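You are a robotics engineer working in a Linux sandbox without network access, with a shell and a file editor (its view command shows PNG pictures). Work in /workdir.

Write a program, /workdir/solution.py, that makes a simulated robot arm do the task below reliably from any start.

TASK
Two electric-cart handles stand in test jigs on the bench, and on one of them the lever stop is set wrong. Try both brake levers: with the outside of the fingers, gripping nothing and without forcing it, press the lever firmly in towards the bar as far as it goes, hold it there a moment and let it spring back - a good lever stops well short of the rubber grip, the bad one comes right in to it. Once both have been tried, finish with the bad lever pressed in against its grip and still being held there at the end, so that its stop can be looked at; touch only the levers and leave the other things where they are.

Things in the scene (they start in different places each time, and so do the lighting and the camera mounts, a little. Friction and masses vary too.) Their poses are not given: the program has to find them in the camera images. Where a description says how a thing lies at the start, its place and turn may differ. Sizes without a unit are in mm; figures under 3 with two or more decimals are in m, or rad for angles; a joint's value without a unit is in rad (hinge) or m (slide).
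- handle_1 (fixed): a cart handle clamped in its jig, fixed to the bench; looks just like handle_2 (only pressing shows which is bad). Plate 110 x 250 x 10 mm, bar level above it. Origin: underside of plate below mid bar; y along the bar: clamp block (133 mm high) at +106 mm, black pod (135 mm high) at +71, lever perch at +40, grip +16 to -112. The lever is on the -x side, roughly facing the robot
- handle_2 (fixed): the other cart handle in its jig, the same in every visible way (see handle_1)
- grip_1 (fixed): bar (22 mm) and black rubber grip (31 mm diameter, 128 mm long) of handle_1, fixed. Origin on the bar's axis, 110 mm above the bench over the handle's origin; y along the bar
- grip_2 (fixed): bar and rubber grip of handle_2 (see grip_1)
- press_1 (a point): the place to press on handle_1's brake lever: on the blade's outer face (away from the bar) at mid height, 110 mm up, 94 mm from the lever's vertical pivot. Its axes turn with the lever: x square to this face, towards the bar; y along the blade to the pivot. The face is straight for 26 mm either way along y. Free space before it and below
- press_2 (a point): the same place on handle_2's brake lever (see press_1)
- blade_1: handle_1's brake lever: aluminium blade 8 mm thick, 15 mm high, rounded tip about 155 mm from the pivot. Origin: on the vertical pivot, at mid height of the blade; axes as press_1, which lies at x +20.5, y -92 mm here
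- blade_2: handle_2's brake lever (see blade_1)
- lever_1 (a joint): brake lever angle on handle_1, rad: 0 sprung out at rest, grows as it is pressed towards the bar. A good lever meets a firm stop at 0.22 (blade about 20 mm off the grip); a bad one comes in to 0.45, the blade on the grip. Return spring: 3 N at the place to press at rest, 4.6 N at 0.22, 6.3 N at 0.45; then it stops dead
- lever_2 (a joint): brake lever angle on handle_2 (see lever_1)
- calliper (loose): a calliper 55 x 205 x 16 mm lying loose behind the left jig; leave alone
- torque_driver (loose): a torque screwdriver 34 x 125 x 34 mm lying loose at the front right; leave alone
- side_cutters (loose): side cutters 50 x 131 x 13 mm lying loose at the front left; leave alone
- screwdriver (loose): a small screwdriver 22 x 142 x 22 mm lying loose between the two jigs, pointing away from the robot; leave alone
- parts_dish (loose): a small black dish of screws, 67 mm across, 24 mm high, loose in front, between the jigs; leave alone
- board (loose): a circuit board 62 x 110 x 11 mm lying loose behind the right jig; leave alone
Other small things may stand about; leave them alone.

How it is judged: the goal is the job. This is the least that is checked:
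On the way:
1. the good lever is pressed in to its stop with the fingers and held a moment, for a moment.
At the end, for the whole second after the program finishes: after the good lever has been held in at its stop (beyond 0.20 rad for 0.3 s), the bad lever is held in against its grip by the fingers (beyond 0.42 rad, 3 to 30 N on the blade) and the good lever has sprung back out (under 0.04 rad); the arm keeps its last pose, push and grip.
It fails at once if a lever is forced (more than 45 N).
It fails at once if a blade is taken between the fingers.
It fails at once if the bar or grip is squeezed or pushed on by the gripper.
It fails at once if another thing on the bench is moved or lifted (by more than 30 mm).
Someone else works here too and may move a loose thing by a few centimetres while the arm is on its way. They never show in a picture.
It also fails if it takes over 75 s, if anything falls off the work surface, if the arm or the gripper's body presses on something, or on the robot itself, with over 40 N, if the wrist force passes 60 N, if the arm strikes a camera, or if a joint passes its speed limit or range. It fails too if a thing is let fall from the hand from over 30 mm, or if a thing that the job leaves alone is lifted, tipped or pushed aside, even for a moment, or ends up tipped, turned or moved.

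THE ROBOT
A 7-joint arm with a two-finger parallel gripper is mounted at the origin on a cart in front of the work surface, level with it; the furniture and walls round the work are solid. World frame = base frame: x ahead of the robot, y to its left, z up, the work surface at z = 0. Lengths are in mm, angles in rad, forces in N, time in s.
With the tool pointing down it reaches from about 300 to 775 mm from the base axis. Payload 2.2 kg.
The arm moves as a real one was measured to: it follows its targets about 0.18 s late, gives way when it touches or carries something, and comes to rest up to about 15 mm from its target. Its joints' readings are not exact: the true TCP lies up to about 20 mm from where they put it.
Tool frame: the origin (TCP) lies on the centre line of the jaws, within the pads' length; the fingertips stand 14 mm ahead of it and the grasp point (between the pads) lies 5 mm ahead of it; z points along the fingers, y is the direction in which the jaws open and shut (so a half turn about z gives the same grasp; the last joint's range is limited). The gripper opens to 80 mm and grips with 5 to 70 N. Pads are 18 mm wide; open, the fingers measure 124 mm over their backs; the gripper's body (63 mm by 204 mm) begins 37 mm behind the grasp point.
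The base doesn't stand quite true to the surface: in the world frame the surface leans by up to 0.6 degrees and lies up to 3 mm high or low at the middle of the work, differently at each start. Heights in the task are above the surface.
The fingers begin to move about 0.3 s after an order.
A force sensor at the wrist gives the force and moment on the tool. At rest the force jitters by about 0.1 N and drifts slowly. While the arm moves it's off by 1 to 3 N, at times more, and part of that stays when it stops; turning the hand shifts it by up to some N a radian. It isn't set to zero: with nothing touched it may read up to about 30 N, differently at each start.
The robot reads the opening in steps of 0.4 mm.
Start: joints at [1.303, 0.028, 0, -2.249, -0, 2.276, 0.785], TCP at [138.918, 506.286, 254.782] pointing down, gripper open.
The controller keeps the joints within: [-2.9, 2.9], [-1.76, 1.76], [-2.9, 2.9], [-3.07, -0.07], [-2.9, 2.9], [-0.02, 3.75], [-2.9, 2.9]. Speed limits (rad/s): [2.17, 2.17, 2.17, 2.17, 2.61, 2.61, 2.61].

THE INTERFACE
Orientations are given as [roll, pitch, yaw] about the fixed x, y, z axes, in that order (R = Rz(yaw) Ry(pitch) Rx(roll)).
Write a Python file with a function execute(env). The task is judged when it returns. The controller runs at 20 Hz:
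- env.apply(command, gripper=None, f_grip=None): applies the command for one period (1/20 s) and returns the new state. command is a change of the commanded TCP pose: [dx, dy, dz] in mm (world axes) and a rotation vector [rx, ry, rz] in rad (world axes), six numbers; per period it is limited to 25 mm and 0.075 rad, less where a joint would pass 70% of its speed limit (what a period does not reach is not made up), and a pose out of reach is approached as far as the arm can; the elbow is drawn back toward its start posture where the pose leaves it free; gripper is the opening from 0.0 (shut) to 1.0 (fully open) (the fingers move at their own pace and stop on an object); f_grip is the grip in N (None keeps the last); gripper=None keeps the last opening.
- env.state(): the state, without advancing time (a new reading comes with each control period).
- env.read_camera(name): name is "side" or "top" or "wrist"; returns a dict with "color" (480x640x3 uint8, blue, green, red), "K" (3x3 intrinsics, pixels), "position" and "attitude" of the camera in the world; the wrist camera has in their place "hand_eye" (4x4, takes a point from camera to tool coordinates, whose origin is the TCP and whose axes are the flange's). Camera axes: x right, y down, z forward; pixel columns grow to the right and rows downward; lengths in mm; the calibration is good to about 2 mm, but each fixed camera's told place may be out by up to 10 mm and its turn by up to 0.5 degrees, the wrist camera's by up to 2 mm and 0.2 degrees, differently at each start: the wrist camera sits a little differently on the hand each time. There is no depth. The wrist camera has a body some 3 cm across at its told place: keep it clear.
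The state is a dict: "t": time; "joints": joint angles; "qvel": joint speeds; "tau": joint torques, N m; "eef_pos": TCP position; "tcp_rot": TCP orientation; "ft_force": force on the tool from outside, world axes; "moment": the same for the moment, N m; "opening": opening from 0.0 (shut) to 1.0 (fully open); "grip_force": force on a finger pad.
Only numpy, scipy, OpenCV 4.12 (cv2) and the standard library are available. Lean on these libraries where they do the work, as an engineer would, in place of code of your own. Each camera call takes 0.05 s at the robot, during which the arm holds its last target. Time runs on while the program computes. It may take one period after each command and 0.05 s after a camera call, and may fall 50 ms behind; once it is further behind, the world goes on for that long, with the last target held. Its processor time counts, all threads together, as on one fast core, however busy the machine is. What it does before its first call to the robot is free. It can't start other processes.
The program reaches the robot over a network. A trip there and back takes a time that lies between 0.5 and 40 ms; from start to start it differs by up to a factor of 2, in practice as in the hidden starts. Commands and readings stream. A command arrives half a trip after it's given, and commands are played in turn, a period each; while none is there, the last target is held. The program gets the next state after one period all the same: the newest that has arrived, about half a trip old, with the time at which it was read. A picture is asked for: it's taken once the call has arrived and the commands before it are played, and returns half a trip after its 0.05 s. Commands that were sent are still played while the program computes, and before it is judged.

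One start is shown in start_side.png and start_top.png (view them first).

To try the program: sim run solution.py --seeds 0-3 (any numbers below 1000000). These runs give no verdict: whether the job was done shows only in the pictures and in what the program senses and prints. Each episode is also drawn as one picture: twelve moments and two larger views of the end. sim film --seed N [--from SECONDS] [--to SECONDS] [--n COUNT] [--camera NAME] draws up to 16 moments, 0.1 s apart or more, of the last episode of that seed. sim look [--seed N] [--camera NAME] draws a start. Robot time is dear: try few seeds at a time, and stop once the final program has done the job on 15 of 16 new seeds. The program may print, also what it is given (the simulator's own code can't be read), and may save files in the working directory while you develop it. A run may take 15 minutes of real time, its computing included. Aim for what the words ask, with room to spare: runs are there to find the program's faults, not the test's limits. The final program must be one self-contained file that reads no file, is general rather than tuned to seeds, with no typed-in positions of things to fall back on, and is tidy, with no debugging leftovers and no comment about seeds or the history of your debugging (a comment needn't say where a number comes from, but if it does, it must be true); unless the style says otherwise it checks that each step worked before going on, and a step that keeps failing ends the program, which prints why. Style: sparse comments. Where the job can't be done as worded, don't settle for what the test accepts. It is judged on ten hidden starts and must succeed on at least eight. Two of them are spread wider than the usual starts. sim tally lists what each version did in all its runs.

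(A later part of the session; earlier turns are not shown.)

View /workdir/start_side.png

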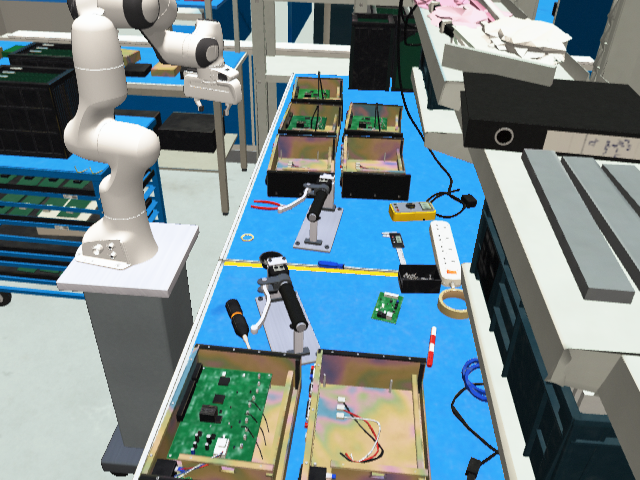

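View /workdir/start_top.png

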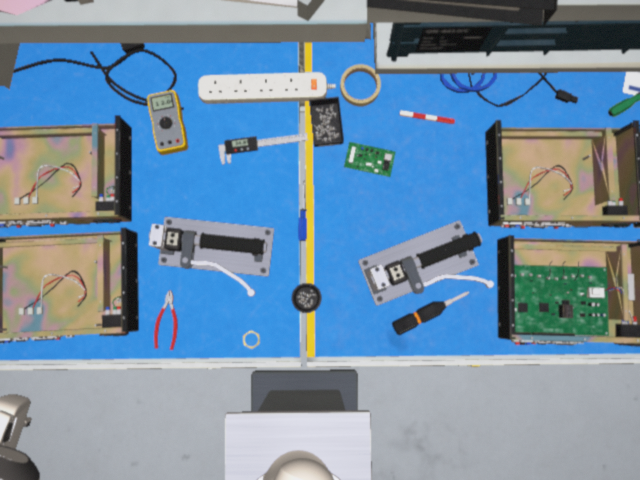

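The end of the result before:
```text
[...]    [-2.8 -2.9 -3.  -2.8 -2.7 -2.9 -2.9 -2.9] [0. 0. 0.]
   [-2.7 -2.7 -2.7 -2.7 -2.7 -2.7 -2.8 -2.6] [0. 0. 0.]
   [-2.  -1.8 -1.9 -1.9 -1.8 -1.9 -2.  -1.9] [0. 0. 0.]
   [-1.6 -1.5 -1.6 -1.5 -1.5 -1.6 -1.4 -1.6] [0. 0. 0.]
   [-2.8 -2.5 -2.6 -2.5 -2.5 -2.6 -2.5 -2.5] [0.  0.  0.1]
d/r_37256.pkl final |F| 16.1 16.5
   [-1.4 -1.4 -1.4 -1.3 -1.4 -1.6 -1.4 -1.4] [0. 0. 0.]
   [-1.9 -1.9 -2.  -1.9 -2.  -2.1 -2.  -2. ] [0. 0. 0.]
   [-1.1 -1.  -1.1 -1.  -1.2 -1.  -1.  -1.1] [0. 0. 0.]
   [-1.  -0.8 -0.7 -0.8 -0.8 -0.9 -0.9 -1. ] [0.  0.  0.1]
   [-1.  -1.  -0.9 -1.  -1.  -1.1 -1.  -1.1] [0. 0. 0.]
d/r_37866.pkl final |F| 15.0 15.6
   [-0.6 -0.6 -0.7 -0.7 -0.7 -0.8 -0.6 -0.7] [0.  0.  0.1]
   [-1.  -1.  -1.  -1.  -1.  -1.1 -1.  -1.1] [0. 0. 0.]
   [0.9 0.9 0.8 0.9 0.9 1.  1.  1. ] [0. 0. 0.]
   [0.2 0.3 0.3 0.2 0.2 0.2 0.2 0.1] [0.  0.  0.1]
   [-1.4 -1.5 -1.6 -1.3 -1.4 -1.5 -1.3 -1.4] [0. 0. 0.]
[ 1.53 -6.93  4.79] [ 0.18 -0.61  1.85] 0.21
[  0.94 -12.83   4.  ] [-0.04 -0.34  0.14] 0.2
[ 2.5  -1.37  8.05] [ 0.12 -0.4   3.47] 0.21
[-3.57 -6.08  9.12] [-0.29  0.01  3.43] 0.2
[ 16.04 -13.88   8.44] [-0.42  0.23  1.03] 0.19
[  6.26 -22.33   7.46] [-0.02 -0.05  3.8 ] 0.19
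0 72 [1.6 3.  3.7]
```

```bash
cd /workdir; sim run solution.py --seeds 2000-2007 | tee a.txt
```

```text
seed 2000: ran (45.17 s, 0.61 s of it while the program computed)
  peaks (forces smoothed over 0.04 s; joint_speed as a share of its limit): {'wrist_N': 15.41, 'joint_speed': 0.37}
  printed:
    lever stopped at 0.446 rad under 13.6 N
    lever stopped at 0.211 rad under 13.8 N
    lever stopped at 0.444 rad under 13.3 N
    holding the bad lever of the handle at [544. 173.] mm against its grip
seed 2001: ran (46.07 s, 0.58 s of it while the program computed)
  peaks (forces smoothed over 0.04 s; joint_speed as a share of its limit): {'wrist_N': 15.78, 'joint_speed': 0.41}
  printed:
    lever stopped at 0.454 rad under 13.6 N
    lever stopped at 0.220 rad under 13.4 N
    lever stopped at 0.451 rad under 13.8 N
    holding the bad lever of the handle at [598. 200.] mm against its grip
seed 2002: ran (44.47 s, 0.59 s of it while the program computed)
  peaks (forces smoothed over 0.04 s; joint_speed as a share of its limit): {'wrist_N': 17.22, 'joint_speed': 0.34}
  printed:
    lever stopped at 0.447 rad under 13.2 N
    lever stopped at 0.216 rad under 13.6 N
    lever stopped at 0.436 rad under 13.9 N
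    holding the bad lever of the handle at [542. 192.] mm against its grip
seed 2003: ran (46.43 s, 0.6 s of it while the program computed)
  peaks (forces smoothed over 0.04 s; joint_speed as a share of its limit): {'wrist_N': 14.81, 'joint_speed': 0.49}
  printed:
    lever stopped at 0.455 rad under 13.6 N
    lever stopped at 0.211 rad under 13.0 N
    lever stopped at 0.449 rad under 13.5 N
    holding the bad lever of the handle at [539. 172.] mm against its grip
seed 2004: ran (45.53 s, 0.57 s of it while the program computed)
  peaks (forces smoothed over 0.04 s; joint_speed as a share of its limit): {'wrist_N': 14.9, 'joint_speed': 0.35}
  printed:
    lever stopped at 0.442 rad under 13.4 N
    lever stopped at 0.211 rad under 13.7 N
    lever stopped at 0.435 rad under 13.8 N
    holding the bad lever of the handle at [631. 206.] mm against its grip
seed 2005: ran (41.45 s, 0.59 s of it while the program computed)
  peaks (forces smoothed over 0.04 s; joint_speed as a share of its limit): {'wrist_N': 15.9, 'joint_speed': 0.4}
  printed:
    lever stopped at 0.203 rad under 13.6 N
    lever stopped at 0.424 rad under 13.4 N
    lever stopped at 0.426 rad under 13.0 N
    holding the bad lever of the handle at [ 628. -241.] mm against its grip
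seed 2006: ran (42.3 s, 0.62 s of it while the program computed)
  peaks (forces smoothed over 0.04 s; joint_speed as a share of its limit): {'wrist_N': 15.84, 'joint_speed': 0.36}
  printed:
    lever stopped at 0.229 rad under 13.4 N
    lever stopped at 0.450 rad under 13.6 N
    lever stopped at 0.450 rad under 13.1 N
    holding the bad lever of the handle at [ 476. -237.] mm against its grip
seed 2007: ran (44.75 s, 0.59 s of it while the program computed)
  peaks (forces smoothed over 0.04 s; joint_speed as a share of its limit): {'wrist_N': 15.76, 'joint_speed': 0.47}
  printed:
    lever stopped at 0.438 rad under 13.4 N
    lever stopped at 0.197 rad under 13.6 N
    lever stopped at 0.427 rad under 13.8 N
    holding the bad lever of the handle at [626. 169.] mm against its grip
seed 2000 drawn, picture: /workdir/pics/film_18_2000.png
seed 2001 drawn, picture: /workdir/pics/film_18_2001.png
seed 2002 drawn, picture: /workdir/pics/film_18_2002.png
seed 2003 drawn, picture: /workdir/pics/film_18_2003.png
seed 2004 drawn, picture: /workdir/pics/film_18_2004.png
seed 2005 drawn, picture: /workdir/pics/film_18_2005.png
seed 2006 drawn, picture: /workdir/pics/film_18_2006.png
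seed 2007 drawn, picture: /workdir/pics/film_18_2007.png
8 run
```

```bash
cd /workdir; cat > t8.py <<'E'
import cv2,numpy as np,sys
I=[cv2.resize(cv2.imread(l.split()[-1])[675:,:600],(480,360),interpolation=cv2.INTER_AREA) for l in open(sys.argv[1]) if 'picture' in l]
cv2.imwrite('m.png',np.vstack([np.hstack(I[:4]),np.hstack(I[4:])]))
E
python3 t8.py a.txt; sim film --seed 2005 --from 8 --to 15.5 --n 16 --camera wrist
```

View /workdir/m.png

```text
picture: /workdir/pics/part_0_2005.png
```

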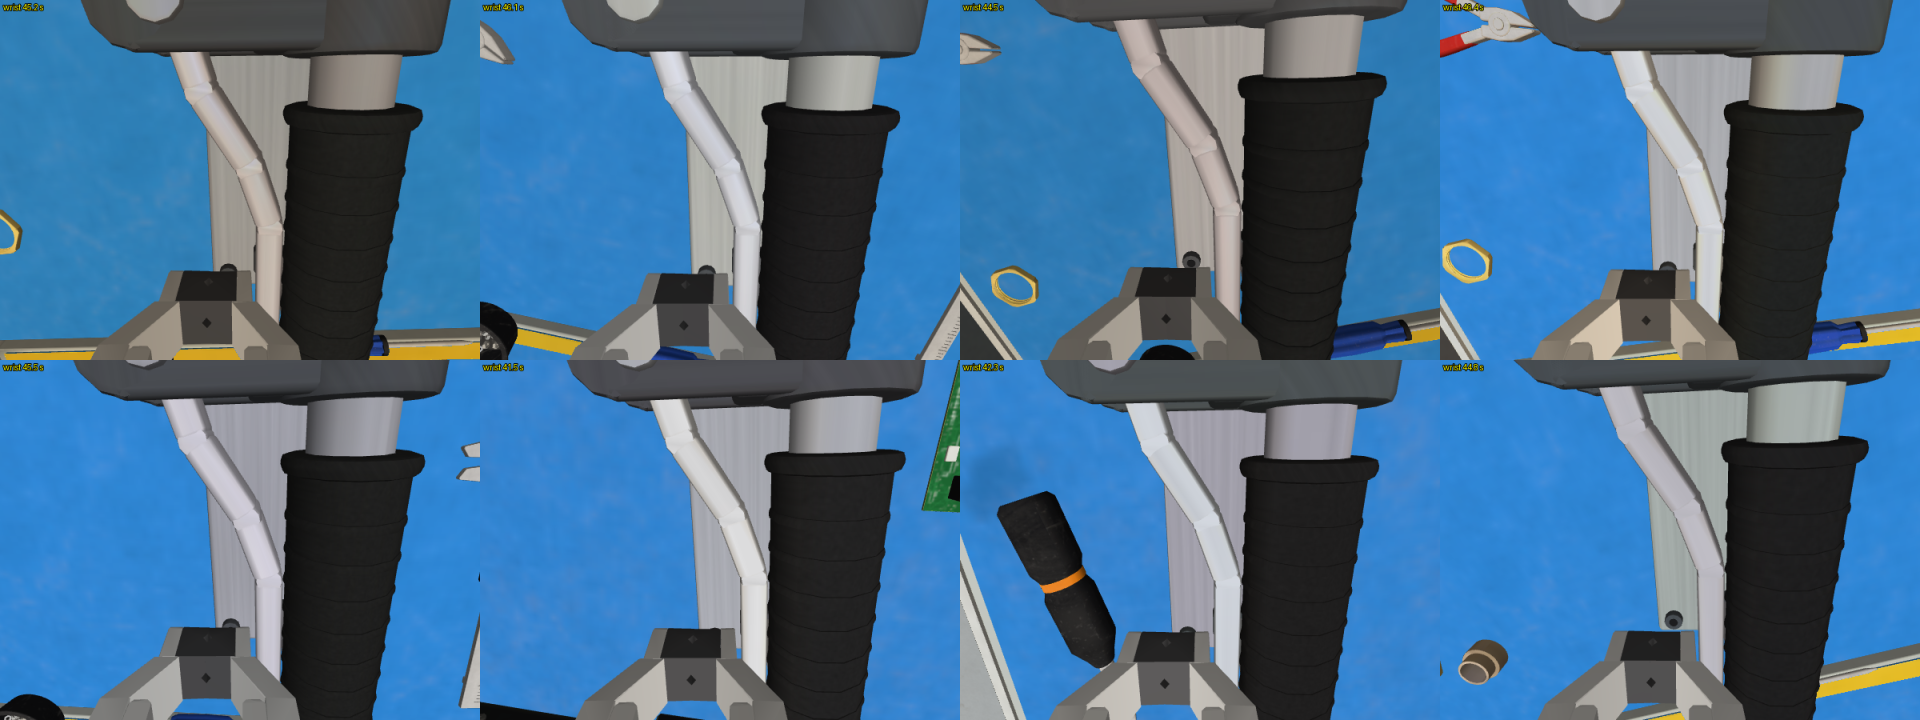

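View /workdir/pics/part_0_2005.png

```bash
cd /workdir; sim run solution.py --seeds 2008-2015 > b.txt; grep -v picture b.txt; python3 t8.py b.txt; python3 -c "
import cv2,numpy as np
I=[cv2.resize(cv2.imread(l.split()[-1])[675:,600:],(480,360),interpolation=cv2.INTER_AREA) for f in ('a.txt','b.txt') for l in open(f) if 'picture' in l]
cv2.imwrite('m2.png',np.vstack([np.hstack(I[i:i+4]) for i in range(0,16,4)]))"
```

View /workdir/m.png

View /workdir/m2.png

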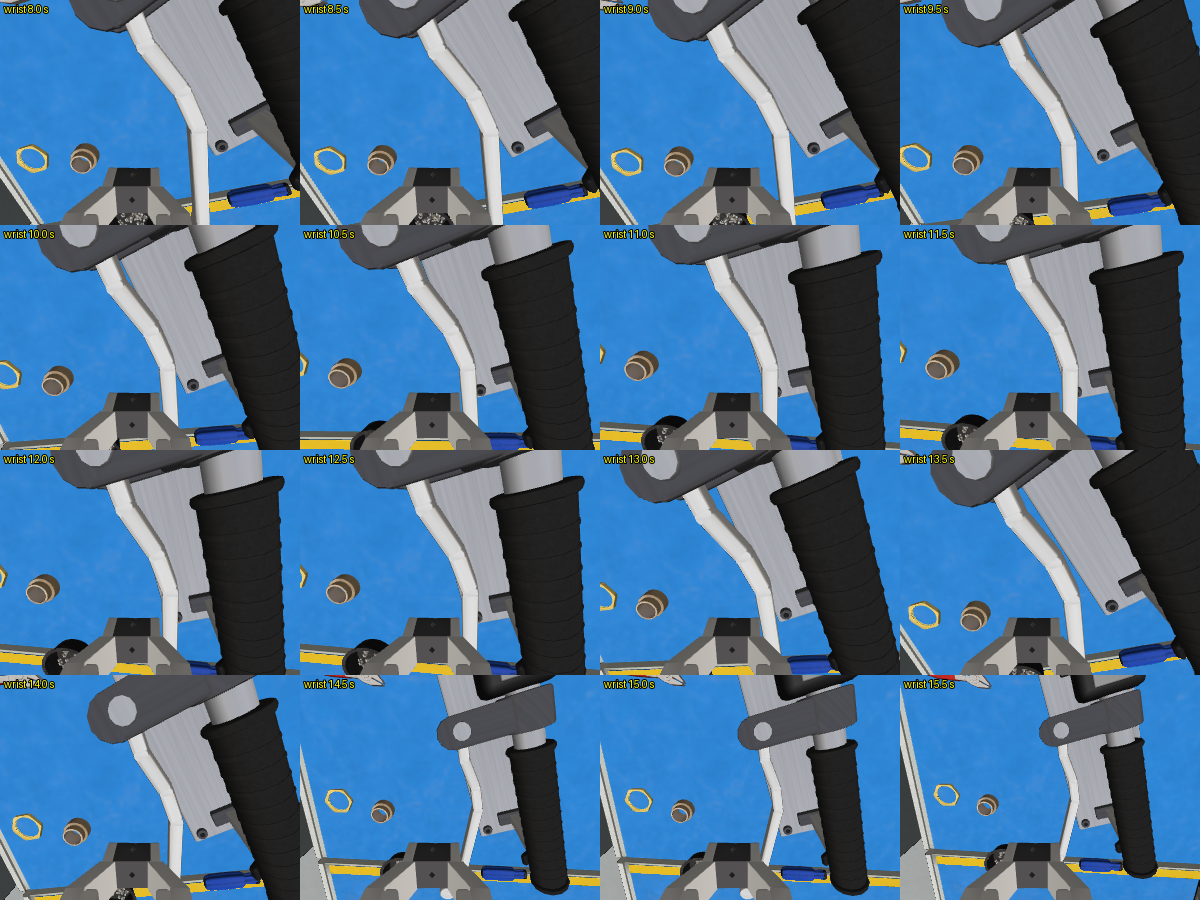

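```text
seed 2008: ran (45.12 s, 0.62 s of it while the program computed)
  peaks (forces smoothed over 0.04 s; joint_speed as a share of its limit): {'wrist_N': 16.42, 'joint_speed': 0.41}
  printed:
    lever stopped at 0.446 rad under 13.6 N
    lever stopped at 0.215 rad under 13.6 N
    lever stopped at 0.441 rad under 13.2 N
    holding the bad lever of the handle at [590. 155.] mm against its grip
seed 2009: ran (42.27 s, 0.58 s of it while the program computed)
  peaks (forces smoothed over 0.04 s; joint_speed as a share of its limit): {'wrist_N': 16.99, 'joint_speed': 0.32}
  printed:
    lever stopped at 0.214 rad under 13.3 N
    lever stopped at 0.441 rad under 13.8 N
    lever stopped at 0.439 rad under 13.6 N
    holding the bad lever of the handle at [ 523. -193.] mm against its grip
seed 2010: ran (42.53 s, 0.64 s of it while the program computed)
  peaks (forces smoothed over 0.04 s; joint_speed as a share of its limit): {'wrist_N': 16.12, 'joint_speed': 0.45}
  printed:
    lever stopped at 0.219 rad under 13.4 N
    lever stopped at 0.440 rad under 13.7 N
    lever stopped at 0.443 rad under 13.5 N
    holding the bad lever of the handle at [ 609. -261.] mm against its grip
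seed 2011: ran (44.06 s, 0.68 s of it while the program computed)
  peaks (forces smoothed over 0.04 s; joint_speed as a share of its limit): {'wrist_N': 16.86, 'joint_speed': 0.42}
  printed:
    lever stopped at 0.429 rad under 13.6 N
    lever stopped at 0.203 rad under 13.7 N
    lever stopped at 0.429 rad under 13.8 N
    holding the bad lever of the handle at [546. 161.] mm against its grip
seed 2012: ran (40.86 s, 0.55 s of it while the program computed)
  peaks (forces smoothed over 0.04 s; joint_speed as a share of its limit): {'wrist_N': 16.94, 'joint_speed': 0.4}
  printed:
    lever stopped at 0.213 rad under 13.7 N
    lever stopped at 0.434 rad under 13.8 N
    lever stopped at 0.442 rad under 13.6 N
    holding the bad lever of the handle at [ 538. -205.] mm against its grip
seed 2013: ran (44.19 s, 0.58 s of it while the program computed)
  peaks (forces smoothed over 0.04 s; joint_speed as a share of its limit): {'wrist_N': 17.31, 'joint_speed': 0.41}
  printed:
    lever stopped at 0.431 rad under 13.4 N
    lever stopped at 0.203 rad under 13.2 N
    lever stopped at 0.433 rad under 13.6 N
    holding the bad lever of the handle at [559. 152.] mm against its grip
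seed 2014: ran (41.99 s, 0.61 s of it while the program computed)
  peaks (forces smoothed over 0.04 s; joint_speed as a share of its limit): {'wrist_N': 16.55, 'joint_speed': 0.36}
  printed:
    lever stopped at 0.205 rad under 13.6 N
    lever stopped at 0.429 rad under 13.3 N
    lever stopped at 0.430 rad under 13.3 N
    holding the bad lever of the handle at [ 603. -270.] mm against its grip
seed 2015: ran (42.58 s, 0.59 s of it while the program computed)
  peaks (forces smoothed over 0.04 s; joint_speed as a share of its limit): {'wrist_N': 17.58, 'joint_speed': 0.44}
  printed:
    lever stopped at 0.222 rad under 13.4 N
    lever stopped at 0.448 rad under 13.4 N
    lever stopped at 0.454 rad under 13.5 N
    holding the bad lever of the handle at [ 457. -293.] mm against its grip
8 run
```

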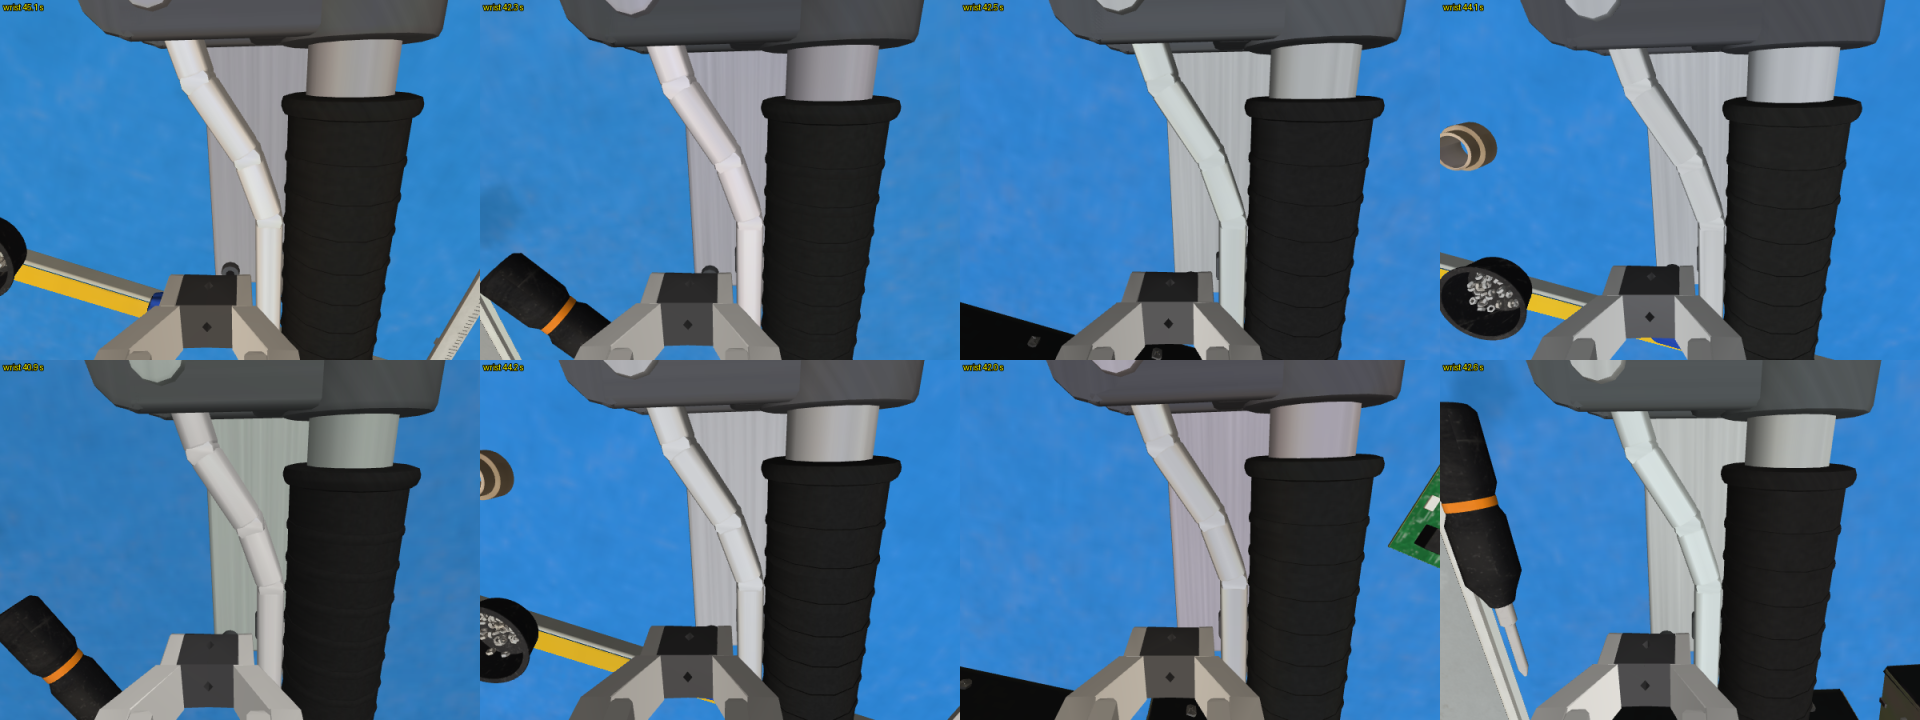

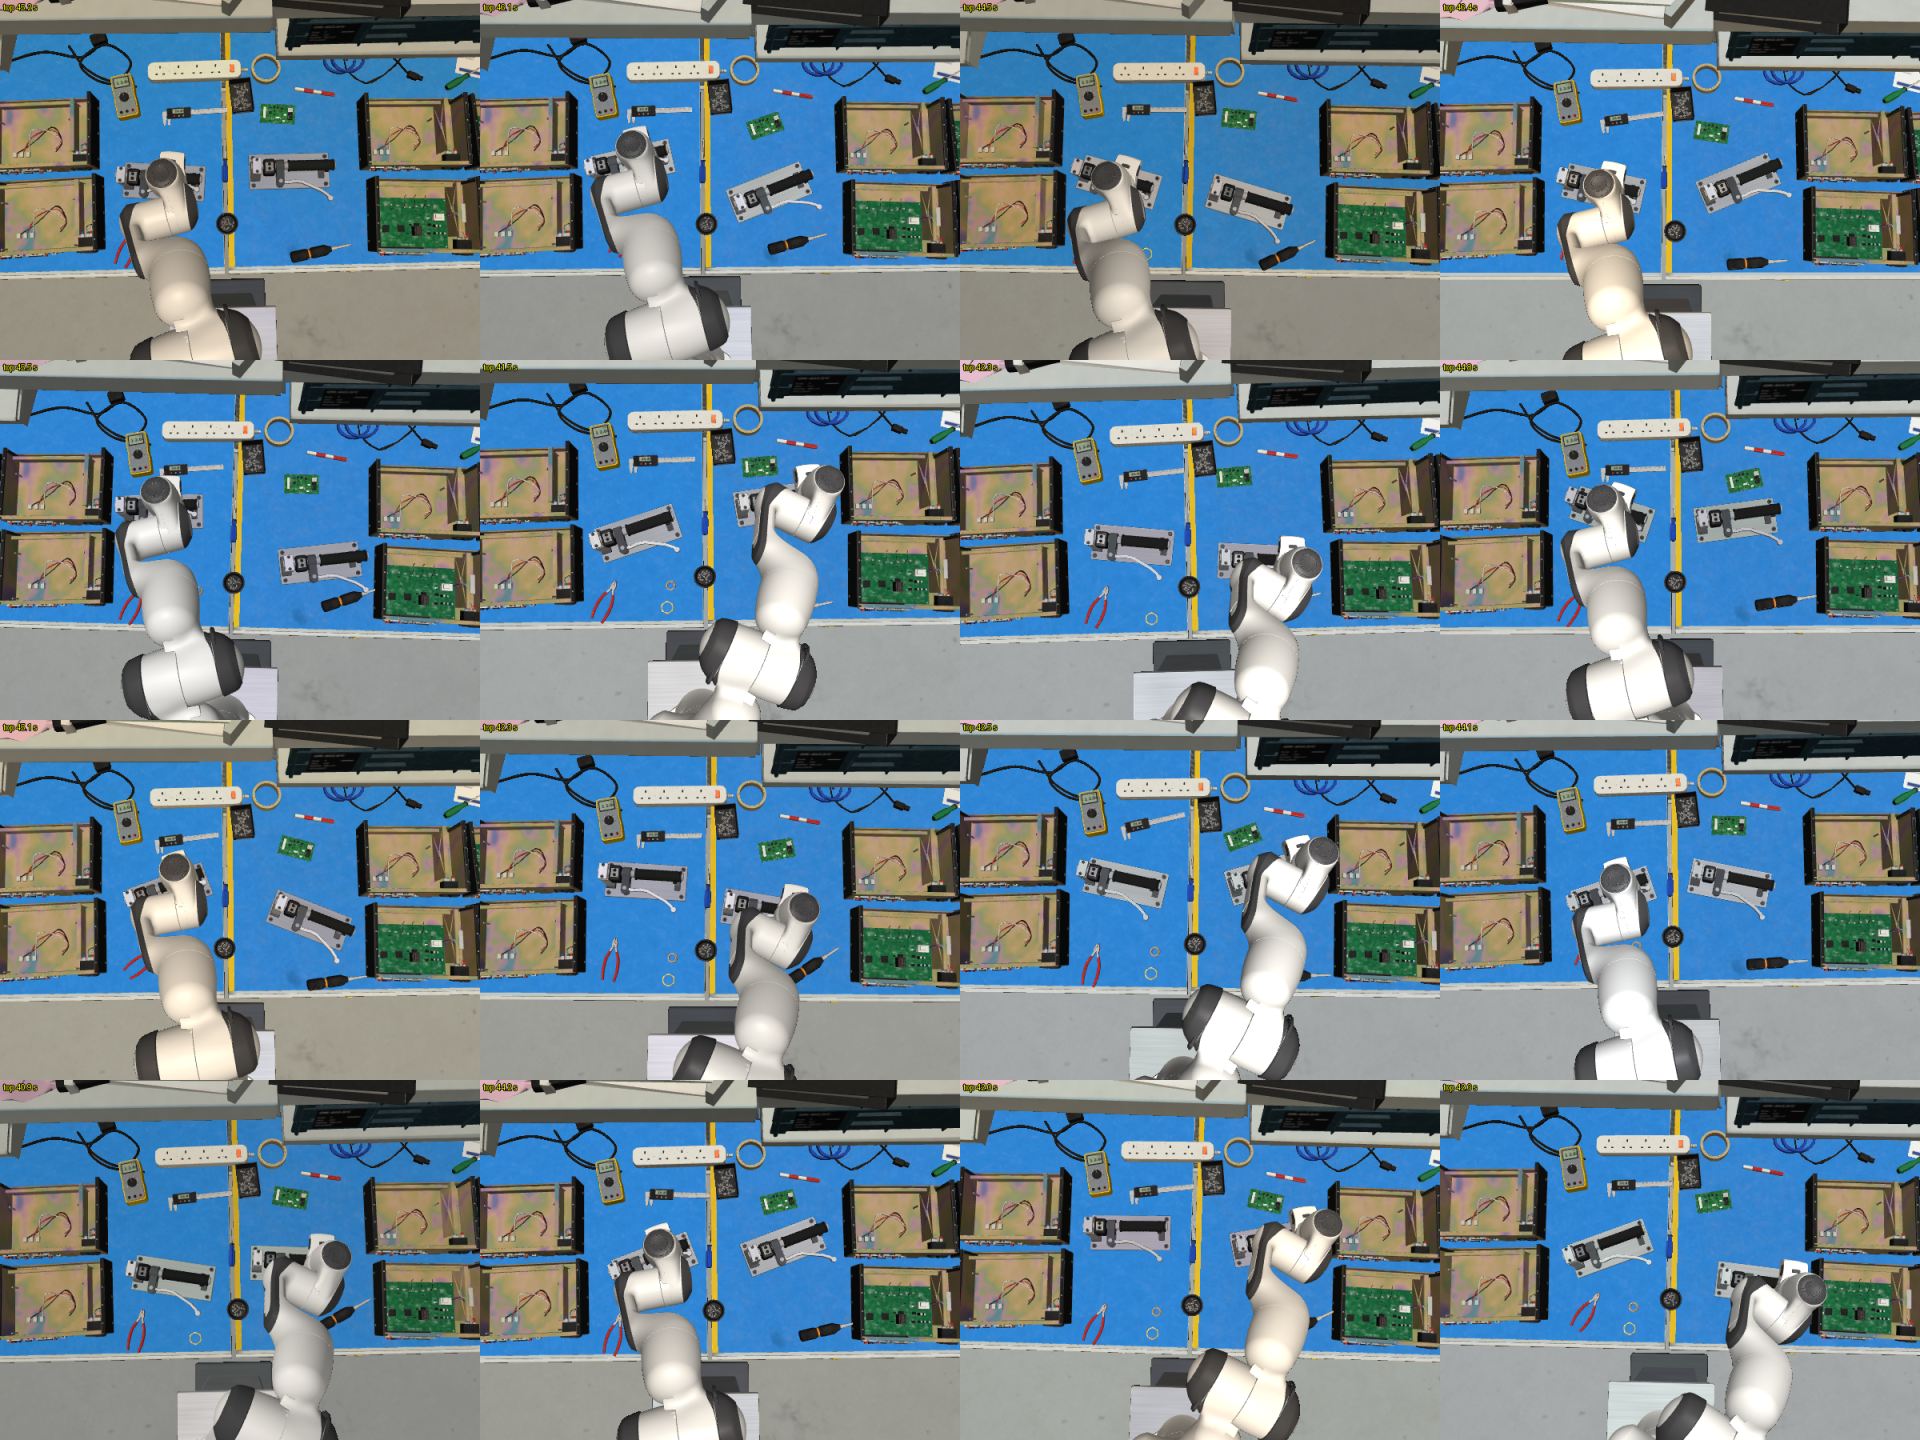

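```bash
cd /workdir; sim tally; grep -n '#' solution.py; grep -nE 'open\(|pickle|seed' solution.py; sed -n '/^def retry/,$p' solution.py; rm -rf t?.py cal.py base.py probe.py dev.py rec.py m.png m2.png a.txt b.txt looks.txt d __pycache__; ls
```

```text
version 1, probe.py: 1 runs, on seeds 0; peak wrist force 0 N, highest fall 0 mm, largest shift of a thing to be left alone 0 mm
version 2, probe.py: 3 runs, on seeds 0-2; peak wrist force 2 N, highest fall 0 mm, largest shift of a thing to be left alone 0 mm
version 3, dev.py: 2 runs, on seeds 0-1; peak wrist force 16 N, highest fall 0 mm, largest shift of a thing to be left alone 0 mm
version 4, dev.py: 4 runs, on seeds 116,125,127,138; peak wrist force 16 N, highest fall 0 mm, largest shift of a thing to be left alone 0 mm
version 5, solution.py as it stands: 16 runs, on seeds 2000-2015; peak wrist force 18 N, highest fall 0 mm, largest shift of a thing to be left alone 0 mm
13:# Handle geometry (mm, rad). The handle frame sits on the bar's axis.
23:# The TCP in the blade frame when the straight end of the finger lies on the place to press.
36:# Each new attempt looks from a slightly different place, to escape glare and clutter.
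def retry(what, action):
    for shift in VIEW_SHIFTS:
        try:
            return action(shift)
        except StepFailed as error:
            reason = error
            print(f"{what}: {error}")
    raise StepFailed(f"{what} kept failing: {reason}")


def find_handles(robot):
    found = match_template(robot.top_view(), np.arange(200, 850, 2.5), np.arange(-520, 520, 2.5),
                           np.radians(np.arange(-60, 61, 4)), BAR_HEIGHT, 2)
    if min(score for score, _ in found) < 0.8:
        raise StepFailed("the top camera does not show two handles")
    return sorted((handle for _, handle in found), key=lambda h: np.linalg.norm(h.origin - robot.position))


def survey(robot, rough, shift):
    """Locate the handle from above with the wrist camera, in the arm's own coordinates."""
    robot.move(rough.origin + rough.R @ (SURVEY + shift), hand_down(rough.yaw))
    robot.wait(0.5)
    view, visible = robot.wrist_view()
    span = np.arange(-180, 180, 2.0)
    guesses = [match_template(view, rough.origin[0] + span, rough.origin[1] + span,
                              rough.yaw + np.radians(np.arange(-9, 10, 3)), BAR_HEIGHT + rise, 1)[0]
               for rise in (-18, 0, 18)]
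    for _, guess in sorted(guesses, key=lambda g: -g[0]):
        fit = fit_handle(view, visible, guess, 0.0, (16, 10, 6, 4))
        if fit and abs(fit[1]) < 0.04 and np.linalg.norm(fit[0].origin - rough.origin) < 70:
            return fit[0]
    raise StepFailed("the wrist camera does not show the handle")


def look_at_free_lever(robot, handle):
    """Refresh the handle's pose and check that its lever stands fully out."""
    fit = fit_handle(*robot.wrist_view(), handle, 0.0, (16, 8, 4))
    if fit is None or abs(fit[1]) > 0.04:
        raise StepFailed("the lever is not seen standing out at rest")
    return fit[0]


def approach(robot, handle, shift):
    """Lower the shut fingers into the free space before the lever."""
    above = handle.look_pose(shift)
    robot.move(*above)
    robot.settle(above[0], 3.0)
    handle = look_at_free_lever(robot, handle)
    if robot.state["opening"] > 0.05:
        raise StepFailed("the fingers are not shut")
    if shift.any():
        robot.move(*handle.look_pose())
    ready = handle.contact_pose(STANDOFF)
    robot.move(*ready, speed=50.0, guard=9.0)
    robot.settle(ready[0], 1.5)
    return handle


def press(robot, handle):
    """Follow the lever's arc until it has stood still under the pressing force; return its angle."""
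    zero = robot.wait(0.2)
    steady = []
    for _ in range(round(10 / DT)):
        angle = handle.angle_at(robot.position)
        inward = handle.blade_axes(np.clip(angle, 0.0, BAD_STOP))[:, 0]
        load = zero - robot.force
        push = load @ inward
        if np.linalg.norm(load) > FORCE_LIMIT:
            raise StepFailed("too much force on the finger")
        if angle > BAD_STOP + STOP_TOLERANCE:
            raise StepFailed("the finger met no stop")
        steady = steady + [angle] if abs(push - PRESS_FORCE) < 2.5 else []
        if len(steady) >= HOLD_PERIODS and np.ptp(steady[-HOLD_PERIODS:]) < 0.015:
            return angle, push
        on_arc, rotation = handle.contact_pose(angle)
        drift = on_arc - robot.position
        speed = np.clip(2.5 * (PRESS_FORCE - push), -15.0, 25.0)
        robot.command(robot.target + DT * (speed * inward + 1.0 * drift), rotation)
    raise StepFailed("the lever did not come to rest at a stop")


def release(robot, handle):
    """Ease back along the arc, then lift clear."""
    now = handle.angle_at(robot.position)
    lead = robot.target - handle.contact_pose(now)[0]
    for u in np.linspace(0, 1, max(int((now - STANDOFF) / 0.35 / DT), 10)):
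        position, rotation = handle.contact_pose(now + u * (STANDOFF - now))
        robot.command(position + (1 - u) * lead + u * robot.sag, rotation)
    robot.wait(0.3)
    robot.move(*handle.look_pose(), speed=100.0)


def press_to_stop(robot, handle, shift, stops):
    """Press and stay there; return the refreshed handle and which of the stops the lever met."""
    handle = approach(robot, handle, shift)
    try:
        angle, push = press(robot, handle)
        print(f"lever stopped at {angle:.3f} rad under {push:.1f} N")
        stop = min(stops, key=lambda s: abs(s - angle))
        if abs(stop - angle) > STOP_TOLERANCE:
            raise StepFailed("the lever is not at the stop expected")
    except StepFailed:
        release(robot, handle)
        raise
    return handle, stop


def try_lever(robot, handle, shift):
    handle, stop = press_to_stop(robot, handle, shift, (GOOD_STOP, BAD_STOP))
    release(robot, handle)
    robot.move(*handle.look_pose(shift))
    robot.wait(0.4)
    return look_at_free_lever(robot, handle), stop


def rise(robot):
    robot.move(robot.target - robot.sag + TRAVEL_RISE * UP, robot.target_rotation)


def do_job(robot):
    tried = []
    for rough in retry("finding the handles", lambda _: find_handles(robot)):
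        if tried:
            rise(robot)
        handle = retry("locating a handle", lambda shift: survey(robot, rough, shift))
        tried.append(retry("trying a lever", lambda shift: try_lever(robot, handle, shift)))
    bad = [handle for handle, stop in tried if stop == BAD_STOP]
    if len(bad) != 1:
        raise StepFailed(f"{len(bad)} levers came in to the grip, not one")
    if bad[0] is not tried[-1][0]:
        rise(robot)
        robot.move(*bad[0].look_pose(TRAVEL_RISE * UP))
    retry("holding the bad lever", lambda shift: press_to_stop(robot, bad[0], shift, (BAD_STOP,)))
    print(f"holding the bad lever of the handle at {np.round(bad[0].origin[:2])} mm against its grip")


def execute(env):
    try:
        do_job(Robot(env))
    except StepFailed as error:
        print(f"stopped: {error}")
pics
solution.py
start_side.png
start_top.png
```

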